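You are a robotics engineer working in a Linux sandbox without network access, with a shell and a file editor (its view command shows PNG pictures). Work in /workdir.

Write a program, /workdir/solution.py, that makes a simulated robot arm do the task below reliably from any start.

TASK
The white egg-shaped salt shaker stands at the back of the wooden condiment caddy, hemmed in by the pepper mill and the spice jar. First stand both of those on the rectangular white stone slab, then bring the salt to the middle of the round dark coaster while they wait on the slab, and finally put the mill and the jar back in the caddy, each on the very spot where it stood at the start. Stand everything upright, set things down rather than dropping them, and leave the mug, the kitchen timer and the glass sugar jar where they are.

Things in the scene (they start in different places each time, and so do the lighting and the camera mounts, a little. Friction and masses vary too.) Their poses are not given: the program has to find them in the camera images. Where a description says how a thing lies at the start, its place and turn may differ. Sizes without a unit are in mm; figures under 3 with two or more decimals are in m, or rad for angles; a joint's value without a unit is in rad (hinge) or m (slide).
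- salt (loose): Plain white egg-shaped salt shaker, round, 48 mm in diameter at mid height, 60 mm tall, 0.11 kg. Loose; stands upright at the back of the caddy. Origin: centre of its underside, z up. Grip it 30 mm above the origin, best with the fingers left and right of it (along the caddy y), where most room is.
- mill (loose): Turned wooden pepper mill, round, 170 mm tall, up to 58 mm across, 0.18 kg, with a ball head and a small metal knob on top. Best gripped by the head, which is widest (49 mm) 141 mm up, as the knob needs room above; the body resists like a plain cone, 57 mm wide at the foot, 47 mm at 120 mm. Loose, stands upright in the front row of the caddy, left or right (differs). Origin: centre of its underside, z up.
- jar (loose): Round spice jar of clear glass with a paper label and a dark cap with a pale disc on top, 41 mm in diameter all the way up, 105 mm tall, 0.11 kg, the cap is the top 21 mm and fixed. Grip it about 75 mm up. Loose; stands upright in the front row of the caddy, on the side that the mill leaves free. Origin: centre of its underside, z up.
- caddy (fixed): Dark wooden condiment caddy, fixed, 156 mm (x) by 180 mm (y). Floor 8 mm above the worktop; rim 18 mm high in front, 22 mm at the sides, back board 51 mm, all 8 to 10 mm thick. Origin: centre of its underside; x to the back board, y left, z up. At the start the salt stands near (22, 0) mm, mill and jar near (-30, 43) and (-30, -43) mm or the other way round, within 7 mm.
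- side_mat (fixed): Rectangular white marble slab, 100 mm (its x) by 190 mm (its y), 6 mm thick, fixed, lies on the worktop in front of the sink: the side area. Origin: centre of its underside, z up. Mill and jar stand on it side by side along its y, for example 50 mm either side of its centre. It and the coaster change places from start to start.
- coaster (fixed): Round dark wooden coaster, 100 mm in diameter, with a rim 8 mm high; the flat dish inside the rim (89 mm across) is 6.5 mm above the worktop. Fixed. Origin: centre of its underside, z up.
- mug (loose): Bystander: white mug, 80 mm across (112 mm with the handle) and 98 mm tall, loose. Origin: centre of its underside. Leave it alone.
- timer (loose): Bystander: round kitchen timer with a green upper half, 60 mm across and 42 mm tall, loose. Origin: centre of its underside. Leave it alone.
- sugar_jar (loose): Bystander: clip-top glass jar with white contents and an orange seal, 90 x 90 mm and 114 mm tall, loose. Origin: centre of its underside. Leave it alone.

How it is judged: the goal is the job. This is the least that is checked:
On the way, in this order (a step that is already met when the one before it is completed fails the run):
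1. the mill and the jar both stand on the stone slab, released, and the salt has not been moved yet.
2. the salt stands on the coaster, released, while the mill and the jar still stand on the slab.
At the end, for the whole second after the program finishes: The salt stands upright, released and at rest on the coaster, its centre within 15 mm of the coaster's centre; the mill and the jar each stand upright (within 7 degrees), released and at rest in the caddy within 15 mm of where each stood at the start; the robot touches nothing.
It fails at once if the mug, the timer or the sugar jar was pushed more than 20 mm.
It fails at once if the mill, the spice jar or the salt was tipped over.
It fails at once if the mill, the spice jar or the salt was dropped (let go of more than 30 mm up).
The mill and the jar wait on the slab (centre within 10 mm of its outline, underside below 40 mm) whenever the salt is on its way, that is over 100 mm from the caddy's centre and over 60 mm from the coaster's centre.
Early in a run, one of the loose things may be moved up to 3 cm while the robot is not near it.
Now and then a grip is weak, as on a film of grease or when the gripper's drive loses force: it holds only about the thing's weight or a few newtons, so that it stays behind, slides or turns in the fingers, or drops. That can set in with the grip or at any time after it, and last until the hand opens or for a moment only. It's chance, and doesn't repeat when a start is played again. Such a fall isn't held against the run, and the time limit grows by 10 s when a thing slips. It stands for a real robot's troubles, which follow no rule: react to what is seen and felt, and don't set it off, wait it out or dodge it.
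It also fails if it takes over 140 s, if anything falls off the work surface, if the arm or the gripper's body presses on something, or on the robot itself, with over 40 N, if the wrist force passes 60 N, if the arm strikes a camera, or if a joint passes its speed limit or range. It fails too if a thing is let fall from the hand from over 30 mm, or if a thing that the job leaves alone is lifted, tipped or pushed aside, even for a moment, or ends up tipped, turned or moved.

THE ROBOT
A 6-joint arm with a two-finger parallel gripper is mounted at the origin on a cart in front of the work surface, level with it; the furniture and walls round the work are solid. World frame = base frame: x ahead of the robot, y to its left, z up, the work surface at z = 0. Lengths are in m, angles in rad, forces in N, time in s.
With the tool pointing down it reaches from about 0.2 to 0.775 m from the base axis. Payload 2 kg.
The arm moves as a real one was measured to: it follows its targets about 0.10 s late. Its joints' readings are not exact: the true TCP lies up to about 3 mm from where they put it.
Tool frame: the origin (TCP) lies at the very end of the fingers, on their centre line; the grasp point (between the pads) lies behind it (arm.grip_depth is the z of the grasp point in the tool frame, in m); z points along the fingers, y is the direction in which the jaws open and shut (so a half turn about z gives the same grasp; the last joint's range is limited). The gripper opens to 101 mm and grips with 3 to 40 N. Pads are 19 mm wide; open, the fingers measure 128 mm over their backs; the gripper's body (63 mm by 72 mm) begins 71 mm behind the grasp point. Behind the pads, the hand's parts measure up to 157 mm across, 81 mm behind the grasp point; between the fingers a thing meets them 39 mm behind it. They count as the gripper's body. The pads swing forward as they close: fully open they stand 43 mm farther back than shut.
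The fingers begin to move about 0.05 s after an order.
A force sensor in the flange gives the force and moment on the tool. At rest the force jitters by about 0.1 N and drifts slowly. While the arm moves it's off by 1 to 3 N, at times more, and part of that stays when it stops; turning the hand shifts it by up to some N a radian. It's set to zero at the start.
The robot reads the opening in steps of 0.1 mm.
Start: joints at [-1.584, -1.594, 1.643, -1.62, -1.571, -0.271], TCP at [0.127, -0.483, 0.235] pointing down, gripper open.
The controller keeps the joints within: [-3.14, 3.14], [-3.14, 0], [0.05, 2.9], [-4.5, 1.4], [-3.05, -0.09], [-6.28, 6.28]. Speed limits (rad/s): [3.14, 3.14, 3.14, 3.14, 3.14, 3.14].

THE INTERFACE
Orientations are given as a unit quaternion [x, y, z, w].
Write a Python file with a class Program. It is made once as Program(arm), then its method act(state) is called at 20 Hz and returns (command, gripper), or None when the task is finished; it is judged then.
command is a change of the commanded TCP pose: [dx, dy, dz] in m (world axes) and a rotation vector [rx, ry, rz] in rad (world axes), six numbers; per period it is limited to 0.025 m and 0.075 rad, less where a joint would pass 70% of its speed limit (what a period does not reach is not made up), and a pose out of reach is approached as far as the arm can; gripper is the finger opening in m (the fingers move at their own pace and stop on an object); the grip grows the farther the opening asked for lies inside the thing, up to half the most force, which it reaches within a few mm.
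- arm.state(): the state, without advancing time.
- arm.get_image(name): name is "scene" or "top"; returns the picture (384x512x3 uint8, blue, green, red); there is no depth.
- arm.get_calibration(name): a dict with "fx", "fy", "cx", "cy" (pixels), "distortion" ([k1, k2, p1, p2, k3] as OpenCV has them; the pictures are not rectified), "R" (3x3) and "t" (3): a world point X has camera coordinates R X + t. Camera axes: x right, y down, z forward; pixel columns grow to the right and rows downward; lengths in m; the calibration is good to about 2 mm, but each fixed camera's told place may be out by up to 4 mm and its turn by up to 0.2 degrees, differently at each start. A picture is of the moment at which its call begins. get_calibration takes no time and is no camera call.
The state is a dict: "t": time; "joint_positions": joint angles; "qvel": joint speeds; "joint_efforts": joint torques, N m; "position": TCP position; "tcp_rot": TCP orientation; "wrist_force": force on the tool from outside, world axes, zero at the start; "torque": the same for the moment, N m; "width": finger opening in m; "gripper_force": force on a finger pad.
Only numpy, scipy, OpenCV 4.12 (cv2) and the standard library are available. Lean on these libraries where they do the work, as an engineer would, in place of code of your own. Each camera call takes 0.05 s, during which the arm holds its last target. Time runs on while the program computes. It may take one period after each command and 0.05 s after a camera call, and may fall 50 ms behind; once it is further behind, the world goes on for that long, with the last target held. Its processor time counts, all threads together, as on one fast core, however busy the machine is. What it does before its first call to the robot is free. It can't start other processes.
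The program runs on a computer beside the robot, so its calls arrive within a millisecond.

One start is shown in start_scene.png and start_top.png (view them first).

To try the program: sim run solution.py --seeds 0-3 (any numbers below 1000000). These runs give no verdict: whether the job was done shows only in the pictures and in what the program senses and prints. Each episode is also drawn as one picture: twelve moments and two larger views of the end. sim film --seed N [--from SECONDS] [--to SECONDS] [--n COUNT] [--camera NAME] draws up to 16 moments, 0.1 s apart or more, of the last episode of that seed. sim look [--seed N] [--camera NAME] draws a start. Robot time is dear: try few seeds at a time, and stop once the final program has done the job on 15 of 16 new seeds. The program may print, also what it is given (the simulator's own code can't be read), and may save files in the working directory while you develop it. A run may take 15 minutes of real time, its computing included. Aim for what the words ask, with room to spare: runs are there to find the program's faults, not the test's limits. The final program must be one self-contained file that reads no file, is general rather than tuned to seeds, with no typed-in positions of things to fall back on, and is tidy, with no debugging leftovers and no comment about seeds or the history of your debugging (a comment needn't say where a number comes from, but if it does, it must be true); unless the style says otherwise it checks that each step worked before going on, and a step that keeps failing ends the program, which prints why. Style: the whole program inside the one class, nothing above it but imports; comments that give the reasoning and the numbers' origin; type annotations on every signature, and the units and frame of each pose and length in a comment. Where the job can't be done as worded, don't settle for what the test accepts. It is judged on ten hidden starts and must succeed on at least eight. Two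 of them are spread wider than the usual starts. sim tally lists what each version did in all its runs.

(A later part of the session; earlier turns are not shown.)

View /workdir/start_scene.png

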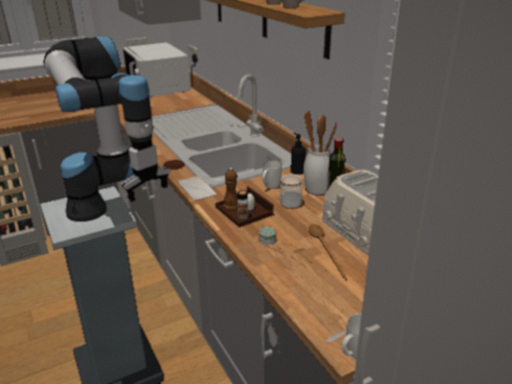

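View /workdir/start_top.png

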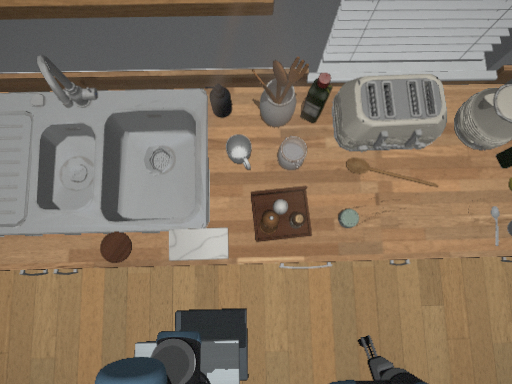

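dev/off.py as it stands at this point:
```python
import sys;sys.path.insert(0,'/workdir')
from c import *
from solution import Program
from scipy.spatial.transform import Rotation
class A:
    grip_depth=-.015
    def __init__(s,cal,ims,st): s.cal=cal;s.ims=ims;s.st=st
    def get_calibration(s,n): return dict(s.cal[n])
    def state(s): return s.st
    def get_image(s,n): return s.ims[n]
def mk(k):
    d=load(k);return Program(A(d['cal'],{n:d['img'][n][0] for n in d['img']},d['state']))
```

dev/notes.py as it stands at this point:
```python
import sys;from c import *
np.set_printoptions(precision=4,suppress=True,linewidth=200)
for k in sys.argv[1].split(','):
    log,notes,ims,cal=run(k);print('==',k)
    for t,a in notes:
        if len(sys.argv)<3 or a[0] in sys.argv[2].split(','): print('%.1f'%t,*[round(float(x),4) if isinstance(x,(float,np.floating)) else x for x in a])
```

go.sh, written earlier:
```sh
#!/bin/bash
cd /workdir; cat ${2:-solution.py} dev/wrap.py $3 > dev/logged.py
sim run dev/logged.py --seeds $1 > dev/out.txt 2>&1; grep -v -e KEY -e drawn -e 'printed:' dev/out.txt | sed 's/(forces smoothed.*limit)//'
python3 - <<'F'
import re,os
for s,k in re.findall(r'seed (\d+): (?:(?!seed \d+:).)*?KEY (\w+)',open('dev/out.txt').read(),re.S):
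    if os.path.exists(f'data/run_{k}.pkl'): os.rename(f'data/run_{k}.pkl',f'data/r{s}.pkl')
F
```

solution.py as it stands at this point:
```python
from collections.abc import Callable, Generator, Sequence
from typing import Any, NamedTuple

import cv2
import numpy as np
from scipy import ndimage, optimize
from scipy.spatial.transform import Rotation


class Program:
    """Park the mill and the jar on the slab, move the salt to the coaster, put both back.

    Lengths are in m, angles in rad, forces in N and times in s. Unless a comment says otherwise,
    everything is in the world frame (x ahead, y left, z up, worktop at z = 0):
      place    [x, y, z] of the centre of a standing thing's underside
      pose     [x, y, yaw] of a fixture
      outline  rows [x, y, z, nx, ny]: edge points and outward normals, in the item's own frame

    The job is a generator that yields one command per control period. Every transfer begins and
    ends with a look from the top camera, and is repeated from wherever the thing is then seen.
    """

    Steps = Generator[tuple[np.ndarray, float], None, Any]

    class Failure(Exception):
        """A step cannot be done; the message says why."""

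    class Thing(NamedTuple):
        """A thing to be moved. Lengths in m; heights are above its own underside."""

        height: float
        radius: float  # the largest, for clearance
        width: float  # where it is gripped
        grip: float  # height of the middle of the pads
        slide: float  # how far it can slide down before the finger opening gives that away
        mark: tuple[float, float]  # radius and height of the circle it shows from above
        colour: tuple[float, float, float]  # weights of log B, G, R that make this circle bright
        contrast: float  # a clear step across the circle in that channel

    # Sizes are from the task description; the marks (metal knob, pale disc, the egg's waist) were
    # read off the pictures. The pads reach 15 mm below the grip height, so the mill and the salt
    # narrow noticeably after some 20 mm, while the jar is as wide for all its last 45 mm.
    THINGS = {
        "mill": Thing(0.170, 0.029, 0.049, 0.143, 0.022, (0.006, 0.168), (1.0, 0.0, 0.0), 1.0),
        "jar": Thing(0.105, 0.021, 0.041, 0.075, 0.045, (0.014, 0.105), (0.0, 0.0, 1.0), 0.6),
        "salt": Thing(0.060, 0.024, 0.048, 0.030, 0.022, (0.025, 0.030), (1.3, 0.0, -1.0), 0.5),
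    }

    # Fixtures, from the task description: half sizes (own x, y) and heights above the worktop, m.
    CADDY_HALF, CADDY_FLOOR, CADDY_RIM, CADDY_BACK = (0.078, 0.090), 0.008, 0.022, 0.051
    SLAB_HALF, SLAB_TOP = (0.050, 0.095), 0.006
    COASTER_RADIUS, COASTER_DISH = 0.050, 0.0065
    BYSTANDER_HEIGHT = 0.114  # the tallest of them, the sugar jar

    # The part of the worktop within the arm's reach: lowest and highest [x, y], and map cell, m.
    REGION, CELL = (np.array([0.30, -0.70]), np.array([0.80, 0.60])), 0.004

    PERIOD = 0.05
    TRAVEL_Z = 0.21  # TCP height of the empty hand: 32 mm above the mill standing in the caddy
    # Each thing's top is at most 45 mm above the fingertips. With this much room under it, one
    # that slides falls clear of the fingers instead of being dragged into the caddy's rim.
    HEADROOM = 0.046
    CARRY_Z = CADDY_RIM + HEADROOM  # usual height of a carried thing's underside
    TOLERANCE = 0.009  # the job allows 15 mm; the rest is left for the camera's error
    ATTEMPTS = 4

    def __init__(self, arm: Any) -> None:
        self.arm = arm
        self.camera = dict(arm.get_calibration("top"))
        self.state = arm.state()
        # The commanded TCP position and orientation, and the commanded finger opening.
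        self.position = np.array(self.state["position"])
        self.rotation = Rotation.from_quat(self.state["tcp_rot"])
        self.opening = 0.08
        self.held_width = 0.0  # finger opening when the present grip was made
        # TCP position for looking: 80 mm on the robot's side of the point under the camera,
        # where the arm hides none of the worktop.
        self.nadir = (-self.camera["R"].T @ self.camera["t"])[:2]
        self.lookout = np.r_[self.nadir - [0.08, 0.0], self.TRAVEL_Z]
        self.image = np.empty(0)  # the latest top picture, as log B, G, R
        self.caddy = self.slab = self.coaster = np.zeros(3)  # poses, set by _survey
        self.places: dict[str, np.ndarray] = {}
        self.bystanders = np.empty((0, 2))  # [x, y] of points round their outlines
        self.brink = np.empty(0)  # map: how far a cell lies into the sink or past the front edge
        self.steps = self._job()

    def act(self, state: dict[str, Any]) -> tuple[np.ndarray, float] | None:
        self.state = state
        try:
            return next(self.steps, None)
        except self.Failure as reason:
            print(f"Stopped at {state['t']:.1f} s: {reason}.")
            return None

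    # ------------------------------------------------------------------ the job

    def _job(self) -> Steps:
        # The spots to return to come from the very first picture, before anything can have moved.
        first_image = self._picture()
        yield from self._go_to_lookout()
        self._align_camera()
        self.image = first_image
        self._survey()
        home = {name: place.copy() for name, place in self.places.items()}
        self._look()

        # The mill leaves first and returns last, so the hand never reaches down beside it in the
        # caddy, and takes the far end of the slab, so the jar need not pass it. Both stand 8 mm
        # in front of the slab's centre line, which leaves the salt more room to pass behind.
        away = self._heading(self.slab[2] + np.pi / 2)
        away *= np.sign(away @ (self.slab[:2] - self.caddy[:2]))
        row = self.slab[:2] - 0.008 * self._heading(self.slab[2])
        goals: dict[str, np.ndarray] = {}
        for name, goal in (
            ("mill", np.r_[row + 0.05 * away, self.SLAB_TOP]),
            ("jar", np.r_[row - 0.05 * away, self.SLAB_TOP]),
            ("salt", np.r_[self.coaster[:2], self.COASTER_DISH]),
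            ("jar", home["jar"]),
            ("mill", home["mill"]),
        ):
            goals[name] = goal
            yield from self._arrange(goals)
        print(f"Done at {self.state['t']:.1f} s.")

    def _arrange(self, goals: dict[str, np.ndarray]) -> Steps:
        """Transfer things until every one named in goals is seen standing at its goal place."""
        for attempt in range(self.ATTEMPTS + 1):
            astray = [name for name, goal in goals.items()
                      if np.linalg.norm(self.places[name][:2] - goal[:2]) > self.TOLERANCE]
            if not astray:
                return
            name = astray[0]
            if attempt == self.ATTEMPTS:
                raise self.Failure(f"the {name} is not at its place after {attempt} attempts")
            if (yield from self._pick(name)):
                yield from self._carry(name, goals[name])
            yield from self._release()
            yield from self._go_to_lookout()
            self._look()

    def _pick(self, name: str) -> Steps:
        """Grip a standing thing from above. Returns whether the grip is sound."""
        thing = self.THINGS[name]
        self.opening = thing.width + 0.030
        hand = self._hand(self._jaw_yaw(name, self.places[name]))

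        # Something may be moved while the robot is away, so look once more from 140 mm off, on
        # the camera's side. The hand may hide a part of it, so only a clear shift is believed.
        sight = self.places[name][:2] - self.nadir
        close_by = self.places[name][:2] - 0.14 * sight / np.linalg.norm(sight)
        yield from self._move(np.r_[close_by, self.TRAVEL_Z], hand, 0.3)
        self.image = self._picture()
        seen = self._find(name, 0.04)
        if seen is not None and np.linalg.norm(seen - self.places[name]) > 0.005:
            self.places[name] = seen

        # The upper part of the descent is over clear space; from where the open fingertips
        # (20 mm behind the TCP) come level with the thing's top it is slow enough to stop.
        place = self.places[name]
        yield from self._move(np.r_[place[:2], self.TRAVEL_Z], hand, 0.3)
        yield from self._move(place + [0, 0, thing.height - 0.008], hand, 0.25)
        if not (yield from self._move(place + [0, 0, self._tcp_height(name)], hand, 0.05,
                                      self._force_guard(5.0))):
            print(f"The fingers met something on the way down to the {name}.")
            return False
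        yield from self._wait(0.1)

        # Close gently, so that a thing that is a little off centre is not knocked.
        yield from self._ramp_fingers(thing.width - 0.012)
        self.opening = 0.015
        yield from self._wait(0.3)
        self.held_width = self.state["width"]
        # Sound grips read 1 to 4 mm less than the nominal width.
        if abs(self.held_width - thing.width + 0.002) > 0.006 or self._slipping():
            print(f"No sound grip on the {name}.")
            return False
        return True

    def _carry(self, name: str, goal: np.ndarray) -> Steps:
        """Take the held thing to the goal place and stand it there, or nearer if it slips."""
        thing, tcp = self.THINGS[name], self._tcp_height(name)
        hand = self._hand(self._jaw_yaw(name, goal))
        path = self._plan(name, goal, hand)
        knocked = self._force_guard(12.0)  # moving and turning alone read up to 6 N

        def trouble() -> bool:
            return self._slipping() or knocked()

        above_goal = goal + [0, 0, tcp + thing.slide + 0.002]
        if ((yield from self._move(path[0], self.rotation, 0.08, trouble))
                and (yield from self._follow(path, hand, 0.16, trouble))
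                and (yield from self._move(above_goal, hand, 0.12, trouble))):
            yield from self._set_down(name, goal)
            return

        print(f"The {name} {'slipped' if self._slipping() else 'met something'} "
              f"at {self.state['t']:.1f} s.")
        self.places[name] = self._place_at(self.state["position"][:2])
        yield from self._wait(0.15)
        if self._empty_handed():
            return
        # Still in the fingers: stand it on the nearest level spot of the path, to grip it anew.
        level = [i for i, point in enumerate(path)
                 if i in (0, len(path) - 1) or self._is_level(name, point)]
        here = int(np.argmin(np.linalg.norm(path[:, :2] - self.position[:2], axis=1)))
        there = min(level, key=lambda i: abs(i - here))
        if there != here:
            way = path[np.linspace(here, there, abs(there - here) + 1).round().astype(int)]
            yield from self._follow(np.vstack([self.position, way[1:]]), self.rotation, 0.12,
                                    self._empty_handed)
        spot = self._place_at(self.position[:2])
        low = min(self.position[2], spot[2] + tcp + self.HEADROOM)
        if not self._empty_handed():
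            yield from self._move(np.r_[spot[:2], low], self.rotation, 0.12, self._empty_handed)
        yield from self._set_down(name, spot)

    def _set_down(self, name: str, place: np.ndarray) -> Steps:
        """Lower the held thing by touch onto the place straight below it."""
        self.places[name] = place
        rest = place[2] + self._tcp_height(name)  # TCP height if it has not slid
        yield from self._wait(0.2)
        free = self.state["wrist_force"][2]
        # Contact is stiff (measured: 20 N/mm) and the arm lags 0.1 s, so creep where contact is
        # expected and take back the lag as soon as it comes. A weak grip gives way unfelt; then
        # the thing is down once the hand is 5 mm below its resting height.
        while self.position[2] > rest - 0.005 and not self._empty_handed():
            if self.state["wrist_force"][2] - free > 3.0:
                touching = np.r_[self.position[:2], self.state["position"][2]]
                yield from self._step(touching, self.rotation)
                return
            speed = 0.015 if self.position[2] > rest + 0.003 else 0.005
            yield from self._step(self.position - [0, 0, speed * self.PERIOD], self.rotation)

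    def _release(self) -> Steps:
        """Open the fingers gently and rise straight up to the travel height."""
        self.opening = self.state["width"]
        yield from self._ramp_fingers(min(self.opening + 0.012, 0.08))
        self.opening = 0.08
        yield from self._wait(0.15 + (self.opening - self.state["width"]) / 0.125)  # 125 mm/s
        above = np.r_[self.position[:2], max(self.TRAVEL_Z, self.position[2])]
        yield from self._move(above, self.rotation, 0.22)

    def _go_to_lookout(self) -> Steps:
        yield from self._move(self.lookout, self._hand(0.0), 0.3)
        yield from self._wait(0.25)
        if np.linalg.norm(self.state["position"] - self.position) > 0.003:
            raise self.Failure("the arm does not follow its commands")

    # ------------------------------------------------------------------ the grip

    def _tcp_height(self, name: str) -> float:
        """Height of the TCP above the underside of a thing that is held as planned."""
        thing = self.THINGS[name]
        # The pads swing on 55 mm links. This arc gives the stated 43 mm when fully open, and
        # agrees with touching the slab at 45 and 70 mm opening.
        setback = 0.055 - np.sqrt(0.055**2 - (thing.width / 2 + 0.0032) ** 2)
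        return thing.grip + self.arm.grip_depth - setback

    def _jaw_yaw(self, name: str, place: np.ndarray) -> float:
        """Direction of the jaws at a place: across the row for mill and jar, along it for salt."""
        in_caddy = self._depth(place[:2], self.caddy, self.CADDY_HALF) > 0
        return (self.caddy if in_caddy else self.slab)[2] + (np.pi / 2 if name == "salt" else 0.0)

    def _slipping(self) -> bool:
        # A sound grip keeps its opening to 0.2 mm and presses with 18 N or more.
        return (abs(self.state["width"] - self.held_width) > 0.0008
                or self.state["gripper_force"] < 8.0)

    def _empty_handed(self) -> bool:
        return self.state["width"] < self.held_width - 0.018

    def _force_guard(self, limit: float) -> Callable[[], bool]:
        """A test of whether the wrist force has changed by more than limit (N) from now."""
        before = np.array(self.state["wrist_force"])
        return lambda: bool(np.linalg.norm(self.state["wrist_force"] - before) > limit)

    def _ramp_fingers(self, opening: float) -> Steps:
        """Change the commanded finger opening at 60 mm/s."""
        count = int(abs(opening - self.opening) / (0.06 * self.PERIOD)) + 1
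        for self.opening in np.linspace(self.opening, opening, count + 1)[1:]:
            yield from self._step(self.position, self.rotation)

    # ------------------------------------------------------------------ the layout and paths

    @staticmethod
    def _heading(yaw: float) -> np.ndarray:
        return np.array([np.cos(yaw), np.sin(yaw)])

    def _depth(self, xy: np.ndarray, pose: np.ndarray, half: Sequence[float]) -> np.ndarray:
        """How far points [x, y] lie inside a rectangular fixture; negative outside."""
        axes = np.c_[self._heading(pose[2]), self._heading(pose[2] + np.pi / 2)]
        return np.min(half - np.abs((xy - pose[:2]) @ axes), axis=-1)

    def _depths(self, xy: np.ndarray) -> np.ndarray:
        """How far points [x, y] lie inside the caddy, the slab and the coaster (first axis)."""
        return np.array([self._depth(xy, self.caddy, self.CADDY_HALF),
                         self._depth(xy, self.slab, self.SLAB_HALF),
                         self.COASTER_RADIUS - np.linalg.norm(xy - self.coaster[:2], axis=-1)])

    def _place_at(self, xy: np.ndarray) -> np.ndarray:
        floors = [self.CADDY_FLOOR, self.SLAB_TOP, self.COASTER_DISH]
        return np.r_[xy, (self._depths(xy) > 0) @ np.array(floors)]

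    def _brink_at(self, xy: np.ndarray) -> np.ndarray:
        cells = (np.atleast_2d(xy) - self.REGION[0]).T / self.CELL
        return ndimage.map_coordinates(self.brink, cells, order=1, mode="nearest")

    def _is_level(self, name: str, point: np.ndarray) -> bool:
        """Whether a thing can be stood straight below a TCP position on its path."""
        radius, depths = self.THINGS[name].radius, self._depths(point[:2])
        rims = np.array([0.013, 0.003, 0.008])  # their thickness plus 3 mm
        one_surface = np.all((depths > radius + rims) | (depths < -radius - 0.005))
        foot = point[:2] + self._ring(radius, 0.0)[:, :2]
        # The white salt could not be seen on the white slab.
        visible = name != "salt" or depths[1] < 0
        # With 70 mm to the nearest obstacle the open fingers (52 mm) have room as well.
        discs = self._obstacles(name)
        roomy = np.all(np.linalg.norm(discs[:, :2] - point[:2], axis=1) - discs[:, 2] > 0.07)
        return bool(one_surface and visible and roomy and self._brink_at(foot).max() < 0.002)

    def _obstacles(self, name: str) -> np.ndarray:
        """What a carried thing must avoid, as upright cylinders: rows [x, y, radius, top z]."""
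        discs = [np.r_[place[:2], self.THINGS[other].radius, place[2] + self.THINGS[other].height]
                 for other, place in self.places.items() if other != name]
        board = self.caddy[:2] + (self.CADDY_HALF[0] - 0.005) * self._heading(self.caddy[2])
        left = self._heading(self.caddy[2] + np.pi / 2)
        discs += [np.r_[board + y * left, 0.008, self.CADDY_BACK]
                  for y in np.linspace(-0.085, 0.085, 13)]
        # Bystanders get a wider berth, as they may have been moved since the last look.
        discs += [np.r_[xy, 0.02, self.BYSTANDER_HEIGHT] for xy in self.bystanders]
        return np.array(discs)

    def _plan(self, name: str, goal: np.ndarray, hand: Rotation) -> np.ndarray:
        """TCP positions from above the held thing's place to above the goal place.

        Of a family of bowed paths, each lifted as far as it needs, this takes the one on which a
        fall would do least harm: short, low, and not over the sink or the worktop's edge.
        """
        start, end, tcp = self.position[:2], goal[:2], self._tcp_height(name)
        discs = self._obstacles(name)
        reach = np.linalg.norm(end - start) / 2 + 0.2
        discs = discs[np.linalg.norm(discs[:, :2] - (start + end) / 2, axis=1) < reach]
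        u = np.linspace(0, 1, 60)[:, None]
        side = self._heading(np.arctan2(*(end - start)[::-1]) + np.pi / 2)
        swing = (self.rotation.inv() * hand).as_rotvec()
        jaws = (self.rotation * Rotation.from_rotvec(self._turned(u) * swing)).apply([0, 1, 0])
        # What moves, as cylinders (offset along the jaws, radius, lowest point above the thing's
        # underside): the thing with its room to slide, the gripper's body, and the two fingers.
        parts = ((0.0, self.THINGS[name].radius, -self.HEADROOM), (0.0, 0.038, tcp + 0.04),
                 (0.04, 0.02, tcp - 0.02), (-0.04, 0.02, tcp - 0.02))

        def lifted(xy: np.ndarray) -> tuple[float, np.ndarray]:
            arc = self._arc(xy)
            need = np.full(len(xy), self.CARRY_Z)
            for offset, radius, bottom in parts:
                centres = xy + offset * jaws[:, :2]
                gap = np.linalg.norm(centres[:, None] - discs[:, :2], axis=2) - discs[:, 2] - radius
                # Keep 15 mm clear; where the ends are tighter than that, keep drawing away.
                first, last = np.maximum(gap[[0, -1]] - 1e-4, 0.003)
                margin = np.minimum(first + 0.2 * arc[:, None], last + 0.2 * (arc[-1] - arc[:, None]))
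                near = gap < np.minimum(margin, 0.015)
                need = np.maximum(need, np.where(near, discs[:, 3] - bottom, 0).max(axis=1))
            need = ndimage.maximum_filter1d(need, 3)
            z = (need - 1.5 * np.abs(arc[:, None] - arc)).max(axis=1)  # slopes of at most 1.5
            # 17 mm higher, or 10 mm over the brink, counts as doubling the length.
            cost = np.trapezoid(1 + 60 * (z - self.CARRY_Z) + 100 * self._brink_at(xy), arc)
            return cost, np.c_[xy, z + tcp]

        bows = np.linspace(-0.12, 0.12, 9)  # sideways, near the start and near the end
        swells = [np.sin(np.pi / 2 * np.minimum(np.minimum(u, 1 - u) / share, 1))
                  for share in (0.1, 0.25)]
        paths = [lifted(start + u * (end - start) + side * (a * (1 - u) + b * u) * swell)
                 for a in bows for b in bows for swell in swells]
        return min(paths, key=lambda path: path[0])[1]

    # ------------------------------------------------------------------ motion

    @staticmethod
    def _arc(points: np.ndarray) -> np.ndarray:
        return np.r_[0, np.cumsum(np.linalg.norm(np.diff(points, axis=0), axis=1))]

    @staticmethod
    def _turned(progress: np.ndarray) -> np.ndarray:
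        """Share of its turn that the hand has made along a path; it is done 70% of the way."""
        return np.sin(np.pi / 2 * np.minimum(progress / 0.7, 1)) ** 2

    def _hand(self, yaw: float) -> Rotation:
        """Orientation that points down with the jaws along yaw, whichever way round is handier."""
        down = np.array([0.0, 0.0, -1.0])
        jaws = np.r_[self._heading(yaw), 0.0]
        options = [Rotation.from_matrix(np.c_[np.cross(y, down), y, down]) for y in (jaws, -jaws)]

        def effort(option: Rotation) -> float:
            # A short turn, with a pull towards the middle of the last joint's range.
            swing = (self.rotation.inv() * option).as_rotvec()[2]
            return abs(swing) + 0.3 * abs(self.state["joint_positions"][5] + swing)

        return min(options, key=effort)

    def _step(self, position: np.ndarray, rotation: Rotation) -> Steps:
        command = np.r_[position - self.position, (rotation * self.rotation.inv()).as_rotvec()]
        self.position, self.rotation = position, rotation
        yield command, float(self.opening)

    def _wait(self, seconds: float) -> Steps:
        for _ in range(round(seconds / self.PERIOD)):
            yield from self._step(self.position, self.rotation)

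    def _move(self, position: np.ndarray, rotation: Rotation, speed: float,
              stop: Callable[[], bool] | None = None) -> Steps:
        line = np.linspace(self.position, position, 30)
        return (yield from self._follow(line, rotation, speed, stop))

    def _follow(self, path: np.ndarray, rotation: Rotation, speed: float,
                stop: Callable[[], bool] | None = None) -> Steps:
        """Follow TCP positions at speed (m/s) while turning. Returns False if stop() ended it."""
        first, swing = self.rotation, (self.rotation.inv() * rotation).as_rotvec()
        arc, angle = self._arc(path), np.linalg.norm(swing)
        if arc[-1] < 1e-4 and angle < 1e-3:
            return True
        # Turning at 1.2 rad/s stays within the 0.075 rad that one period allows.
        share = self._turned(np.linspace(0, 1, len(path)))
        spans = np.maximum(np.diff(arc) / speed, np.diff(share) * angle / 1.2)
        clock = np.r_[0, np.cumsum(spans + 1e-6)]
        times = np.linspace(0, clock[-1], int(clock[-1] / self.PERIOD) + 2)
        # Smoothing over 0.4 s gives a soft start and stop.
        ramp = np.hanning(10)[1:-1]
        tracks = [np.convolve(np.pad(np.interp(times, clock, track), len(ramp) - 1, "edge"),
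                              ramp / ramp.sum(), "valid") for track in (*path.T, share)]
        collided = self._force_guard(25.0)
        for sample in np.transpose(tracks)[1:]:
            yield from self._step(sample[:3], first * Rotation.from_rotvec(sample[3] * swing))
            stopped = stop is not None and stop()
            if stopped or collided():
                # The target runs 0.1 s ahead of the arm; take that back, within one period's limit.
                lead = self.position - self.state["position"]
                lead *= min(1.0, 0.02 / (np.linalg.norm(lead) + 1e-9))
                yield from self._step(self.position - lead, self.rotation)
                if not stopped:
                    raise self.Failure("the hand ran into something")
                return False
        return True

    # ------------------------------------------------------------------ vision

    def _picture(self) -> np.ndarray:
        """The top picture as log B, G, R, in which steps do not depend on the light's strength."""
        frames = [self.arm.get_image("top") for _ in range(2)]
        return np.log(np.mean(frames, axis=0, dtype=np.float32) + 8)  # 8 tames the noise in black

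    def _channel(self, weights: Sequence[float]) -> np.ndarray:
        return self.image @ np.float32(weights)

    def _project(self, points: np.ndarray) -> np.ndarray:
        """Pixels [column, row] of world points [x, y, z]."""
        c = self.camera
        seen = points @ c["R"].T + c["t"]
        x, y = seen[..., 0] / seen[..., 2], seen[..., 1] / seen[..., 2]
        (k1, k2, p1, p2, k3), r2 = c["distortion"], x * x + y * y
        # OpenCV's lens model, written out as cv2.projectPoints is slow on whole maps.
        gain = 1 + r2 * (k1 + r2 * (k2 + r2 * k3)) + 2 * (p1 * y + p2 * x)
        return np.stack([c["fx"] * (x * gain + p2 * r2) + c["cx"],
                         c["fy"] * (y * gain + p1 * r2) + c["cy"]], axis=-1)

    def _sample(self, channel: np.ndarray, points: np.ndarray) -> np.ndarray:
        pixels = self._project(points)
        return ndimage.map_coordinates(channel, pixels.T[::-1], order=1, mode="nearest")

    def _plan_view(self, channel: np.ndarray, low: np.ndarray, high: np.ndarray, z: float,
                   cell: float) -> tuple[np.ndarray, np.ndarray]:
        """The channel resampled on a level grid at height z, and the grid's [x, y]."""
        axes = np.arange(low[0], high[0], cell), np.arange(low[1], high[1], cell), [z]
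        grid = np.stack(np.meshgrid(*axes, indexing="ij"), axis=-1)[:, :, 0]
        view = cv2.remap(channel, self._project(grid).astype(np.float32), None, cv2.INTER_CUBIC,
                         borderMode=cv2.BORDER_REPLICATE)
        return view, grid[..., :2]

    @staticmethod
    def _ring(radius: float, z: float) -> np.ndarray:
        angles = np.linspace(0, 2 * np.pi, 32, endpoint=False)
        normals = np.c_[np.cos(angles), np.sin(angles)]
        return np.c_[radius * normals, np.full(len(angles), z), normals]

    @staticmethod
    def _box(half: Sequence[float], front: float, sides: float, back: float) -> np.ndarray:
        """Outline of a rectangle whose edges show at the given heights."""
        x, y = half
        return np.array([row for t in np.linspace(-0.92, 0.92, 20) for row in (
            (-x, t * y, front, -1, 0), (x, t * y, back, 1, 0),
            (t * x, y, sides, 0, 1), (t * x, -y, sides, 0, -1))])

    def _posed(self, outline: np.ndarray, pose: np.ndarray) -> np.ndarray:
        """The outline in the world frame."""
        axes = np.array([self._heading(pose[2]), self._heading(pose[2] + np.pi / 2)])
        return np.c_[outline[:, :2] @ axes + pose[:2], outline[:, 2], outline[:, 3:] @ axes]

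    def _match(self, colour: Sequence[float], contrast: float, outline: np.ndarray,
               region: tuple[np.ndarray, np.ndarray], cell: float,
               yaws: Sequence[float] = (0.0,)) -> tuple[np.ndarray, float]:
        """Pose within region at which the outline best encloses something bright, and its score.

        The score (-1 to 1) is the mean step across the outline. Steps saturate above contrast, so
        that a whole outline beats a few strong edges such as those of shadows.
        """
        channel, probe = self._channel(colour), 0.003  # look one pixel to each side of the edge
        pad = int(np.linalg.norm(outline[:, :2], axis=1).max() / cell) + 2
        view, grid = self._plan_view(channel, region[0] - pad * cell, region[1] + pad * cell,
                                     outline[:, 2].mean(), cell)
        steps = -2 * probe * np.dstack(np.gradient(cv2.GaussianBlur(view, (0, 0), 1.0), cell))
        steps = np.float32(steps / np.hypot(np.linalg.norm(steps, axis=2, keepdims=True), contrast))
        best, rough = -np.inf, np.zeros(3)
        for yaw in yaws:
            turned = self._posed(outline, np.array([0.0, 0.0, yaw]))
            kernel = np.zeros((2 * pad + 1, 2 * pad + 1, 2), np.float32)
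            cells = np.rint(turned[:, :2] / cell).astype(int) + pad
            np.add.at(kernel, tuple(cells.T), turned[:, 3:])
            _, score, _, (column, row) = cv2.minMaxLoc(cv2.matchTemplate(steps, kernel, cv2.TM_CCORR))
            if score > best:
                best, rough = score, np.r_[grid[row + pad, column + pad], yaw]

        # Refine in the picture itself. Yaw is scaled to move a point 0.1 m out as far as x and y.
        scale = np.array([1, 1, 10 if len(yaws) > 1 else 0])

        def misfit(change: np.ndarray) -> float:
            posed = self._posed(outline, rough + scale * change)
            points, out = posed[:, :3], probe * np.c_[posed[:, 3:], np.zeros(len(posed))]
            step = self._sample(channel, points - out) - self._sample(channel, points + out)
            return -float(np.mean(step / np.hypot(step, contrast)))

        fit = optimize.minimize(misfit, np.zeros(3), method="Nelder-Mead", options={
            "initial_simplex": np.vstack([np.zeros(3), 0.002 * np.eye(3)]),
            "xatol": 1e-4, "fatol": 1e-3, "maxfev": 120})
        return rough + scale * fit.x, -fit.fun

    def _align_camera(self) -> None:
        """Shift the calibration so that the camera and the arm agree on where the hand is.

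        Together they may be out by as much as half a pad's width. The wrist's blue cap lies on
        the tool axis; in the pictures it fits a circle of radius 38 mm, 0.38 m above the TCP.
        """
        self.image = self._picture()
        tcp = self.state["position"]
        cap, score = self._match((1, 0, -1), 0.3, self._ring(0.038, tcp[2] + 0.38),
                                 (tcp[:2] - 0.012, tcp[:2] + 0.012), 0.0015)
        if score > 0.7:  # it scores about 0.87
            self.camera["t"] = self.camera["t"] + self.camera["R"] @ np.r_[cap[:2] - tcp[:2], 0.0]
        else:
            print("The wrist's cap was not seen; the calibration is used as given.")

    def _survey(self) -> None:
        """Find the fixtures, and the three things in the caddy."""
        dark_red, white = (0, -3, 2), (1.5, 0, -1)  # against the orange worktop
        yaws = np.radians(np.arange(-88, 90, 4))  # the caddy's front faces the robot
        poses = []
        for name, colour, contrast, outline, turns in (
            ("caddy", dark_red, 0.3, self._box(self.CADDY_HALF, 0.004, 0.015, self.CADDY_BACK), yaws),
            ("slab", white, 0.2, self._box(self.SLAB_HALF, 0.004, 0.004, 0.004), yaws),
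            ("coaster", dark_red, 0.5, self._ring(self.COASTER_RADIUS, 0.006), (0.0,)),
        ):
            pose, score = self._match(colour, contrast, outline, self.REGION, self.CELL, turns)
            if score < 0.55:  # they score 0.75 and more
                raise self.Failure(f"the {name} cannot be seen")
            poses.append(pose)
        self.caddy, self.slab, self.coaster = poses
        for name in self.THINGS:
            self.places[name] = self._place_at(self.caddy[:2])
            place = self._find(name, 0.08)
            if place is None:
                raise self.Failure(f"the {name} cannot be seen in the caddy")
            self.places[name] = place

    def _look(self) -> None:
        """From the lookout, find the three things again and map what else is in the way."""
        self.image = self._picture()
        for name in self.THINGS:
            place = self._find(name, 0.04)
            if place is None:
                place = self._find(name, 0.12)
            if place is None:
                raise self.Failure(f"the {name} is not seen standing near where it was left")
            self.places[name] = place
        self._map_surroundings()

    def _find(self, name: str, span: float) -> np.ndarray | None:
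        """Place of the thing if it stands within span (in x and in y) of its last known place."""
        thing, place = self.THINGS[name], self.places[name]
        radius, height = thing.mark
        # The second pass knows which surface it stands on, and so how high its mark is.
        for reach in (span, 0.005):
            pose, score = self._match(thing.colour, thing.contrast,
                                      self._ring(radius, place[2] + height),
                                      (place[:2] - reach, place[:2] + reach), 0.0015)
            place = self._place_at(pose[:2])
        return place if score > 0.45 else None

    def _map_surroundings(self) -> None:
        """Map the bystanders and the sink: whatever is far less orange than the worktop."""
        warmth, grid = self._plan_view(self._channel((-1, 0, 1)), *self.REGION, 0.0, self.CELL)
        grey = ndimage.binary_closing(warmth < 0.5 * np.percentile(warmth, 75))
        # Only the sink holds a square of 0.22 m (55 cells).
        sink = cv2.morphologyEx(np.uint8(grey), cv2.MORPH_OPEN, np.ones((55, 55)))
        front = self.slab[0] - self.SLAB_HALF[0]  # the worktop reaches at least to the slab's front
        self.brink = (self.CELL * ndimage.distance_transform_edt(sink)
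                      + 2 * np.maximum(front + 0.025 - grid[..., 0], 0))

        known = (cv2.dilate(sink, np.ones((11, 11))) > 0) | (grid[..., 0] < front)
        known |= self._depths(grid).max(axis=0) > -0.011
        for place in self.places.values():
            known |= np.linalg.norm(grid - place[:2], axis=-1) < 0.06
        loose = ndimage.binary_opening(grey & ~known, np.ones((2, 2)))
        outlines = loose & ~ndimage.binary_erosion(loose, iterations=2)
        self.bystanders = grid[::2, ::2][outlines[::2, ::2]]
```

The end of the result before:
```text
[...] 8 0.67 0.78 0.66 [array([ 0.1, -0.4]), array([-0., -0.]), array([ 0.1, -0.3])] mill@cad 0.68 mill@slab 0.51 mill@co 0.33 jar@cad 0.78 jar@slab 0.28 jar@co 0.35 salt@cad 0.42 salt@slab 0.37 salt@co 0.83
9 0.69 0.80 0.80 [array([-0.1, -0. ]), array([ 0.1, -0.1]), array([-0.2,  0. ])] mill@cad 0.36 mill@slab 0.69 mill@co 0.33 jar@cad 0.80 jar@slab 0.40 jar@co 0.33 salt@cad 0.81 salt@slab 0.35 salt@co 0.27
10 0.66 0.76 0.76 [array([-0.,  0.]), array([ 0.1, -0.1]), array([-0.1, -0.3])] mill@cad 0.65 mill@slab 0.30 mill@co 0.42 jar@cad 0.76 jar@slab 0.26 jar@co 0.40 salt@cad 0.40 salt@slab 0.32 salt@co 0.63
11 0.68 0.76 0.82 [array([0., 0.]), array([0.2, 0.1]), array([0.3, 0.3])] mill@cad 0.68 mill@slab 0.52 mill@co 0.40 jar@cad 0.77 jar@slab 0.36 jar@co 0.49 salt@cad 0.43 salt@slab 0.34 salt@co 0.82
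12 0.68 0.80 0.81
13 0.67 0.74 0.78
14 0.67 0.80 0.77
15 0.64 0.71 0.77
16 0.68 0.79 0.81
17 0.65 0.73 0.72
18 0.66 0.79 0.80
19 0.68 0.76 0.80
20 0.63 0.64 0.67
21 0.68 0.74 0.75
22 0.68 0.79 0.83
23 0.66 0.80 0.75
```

```bash
cd /workdir; python3 - <<'E'
s=open('solution.py').read()
s=s.replace('''        contrast: float  # a clear step across the circle in that channel
''','''        contrast: float  # a clear step across the circle in that channel
        tint: tuple[float, float, float]  # at this radius, log(R/B) lies between these two bounds
''')
s=s.replace('''(0.006, 0.168), (1.0, 0.0, 0.0), 1.0),''','''
                      (0.006, 0.168), (1.0, 0.0, 0.0), 1.0, (0.015, 0.45, np.inf)),''')
s=s.replace('''(0.014, 0.105), (0.0, 0.0, 1.0), 0.6),''','''
                     (0.014, 0.105), (0.0, 0.0, 1.0), 0.6, (0.006, 0.22, np.inf)),''')
s=s.replace('''(0.025, 0.030), (1.3, 0.0, -1.0), 0.5),''','''
                      (0.025, 0.030), (1.3, 0.0, -1.0), 0.5, (0.013, -np.inf, 0.28)),''').replace(', \n',',\n')
s=s.replace('''        return place if score > 0.45 else None
''','''        # Marks score 0.6 and more, but the salt's highlight can reach 0.55 as a knob or a disc.
        # The tint (brown head, buff disc, white egg) tells them apart.
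        radius, lowest, highest = thing.tint
        ring = self._ring(radius, height)[:, :3] + place
        tint = np.median(self._sample(self._channel((-1, 0, 1)), ring))
        return place if score > 0.48 and lowest < tint < highest else None
''')
open('solution.py','w').write(s)
E
cd dev; cat > t5.py <<'E'
from off import *
R=[]
for k in range(24):
    d=load(k);p=Program(A(d['cal'],{n:d['img'][n][0] for n in d['img']},d['state']));p.image=p._picture();p._survey()
    R.append([np.median(p._sample(p._channel((-1,0,1)),p._ring(t.tint[0],t.mark[1])[:,:3]+p.places[n])) for n,t in p.THINGS.items()])
print(np.min(R,0),np.max(R,0))
E
python3 t5.py; cat > inj1.py <<'E'
_L=Program
class Program(_L):
    # carry index -> (delay after the carry starts, duration, opening relative to the held width)
    FAULTS={0:(2.9,.3,.006),2:(2.9,.3,.006),4:(2.3,.3,.006)}
    n=-1;f0=None
    def _carry(s,n,g):
        s.n+=1;s.f0=(s.state['t'],s.FAULTS[s.n],s.held_width) if s.n in s.FAULTS else None
        yield from super()._carry(n,g)
    def act(s,st):
        r=super().act(st)
        if r is not None and s.f0 and s.tag in('carry','lower'):
            t0,(d,T,o),w=s.f0
            if t0+d<=st['t']<t0+d+T: r=(r[0],w+o)
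        return r
E
cd ..; dev/go.sh 3 solution.py dev/inj1.py; python3 dev/notes.py 3
```

```text
[0.6070323  0.37665355 0.03599948] [0.75255454 0.5207907  0.14864808]
seed 3: ran (57.19 s, 0.64 s of it while the program computed)
  peaks : {'wrist_N': 6.95, 'joint_speed': 0.33}
    The mill slipped at 10.5 s.
    The jar slipped at 35.0 s.
    Stopped at 55.7 s: the jar is not seen standing near where it was left.
1 run
== 3
1.8 find mill [ 0.5759 -0.4088  0.008 ] 0.6695 
1.8 find jar [ 0.5459 -0.3223  0.008 ] 0.7874 
1.8 find salt [ 0.6066 -0.3484  0.008 ] 0.8011 
1.8 find mill [ 0.5759 -0.4089  0.008 ] 0.6729 look
1.8 find jar [ 0.5459 -0.3223  0.008 ] 0.7841 look
1.8 find salt [ 0.6065 -0.3484  0.008 ] 0.7995 look
3.7 find mill [ 0.5772 -0.4092  0.008 ] 0.5814 pick
7.5 pick mill True [ 0.5759 -0.4089  0.008 ] 0.0474
7.5 carry mill [0.4385 0.0114 0.006 ]
11.2 down mill 0.0646
13.8 find mill [ 0.4635 -0.2087  0.    ] 0.6907 look
13.8 find jar [ 0.5459 -0.3223  0.008 ] 0.7864 look
13.8 find salt [ 0.6066 -0.3484  0.008 ] 0.8017 look
13.8 error mill [ 0.025  -0.2201 -0.006 ]
14.4 find mill [ 0.4635 -0.2087  0.    ] 0.6873 pick
18.2 pick mill True [ 0.4635 -0.2087  0.    ] 0.0475
18.2 carry mill [0.4385 0.0114 0.006 ]
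24.0 down mill 0.0006
26.9 find mill [0.4394 0.0121 0.006 ] 0.685 look
26.9 find jar [ 0.5459 -0.3224  0.008 ] 0.7847 look
26.9 find salt [ 0.6066 -0.3484  0.008 ] 0.8002 look
26.9 error mill [0.0009 0.0007 0.    ]
27.9 find jar [ 0.5459 -0.3223  0.008 ] 0.7872 pick
32.0 pick jar True [ 0.5459 -0.3224  0.008 ] 0.0402
32.0 carry jar [ 0.4311 -0.0883  0.006 ]
35.7 down jar 0.062
38.6 find mill [0.4399 0.0146 0.006 ] 0.6834 look
38.6 find jar None 0.3263 look
38.6 find jar [ 0.438 -0.029  0.006] 0.6136 look
38.6 find salt [ 0.6066 -0.3484  0.008 ] 0.8008 look
38.6 error jar [0.007  0.0593 0.    ]
39.5 find jar [ 0.4379 -0.0291  0.006 ] 0.611 pick
43.6 pick jar True [ 0.438 -0.029  0.006] 0.0401
43.6 carry jar [ 0.4311 -0.0883  0.006 ]
52.7 down jar -0.0002
55.7 find mill [0.4399 0.0146 0.006 ] 0.6845 look
55.7 find jar None 0.3923 look
55.7 find jar None 0.3922 look
```

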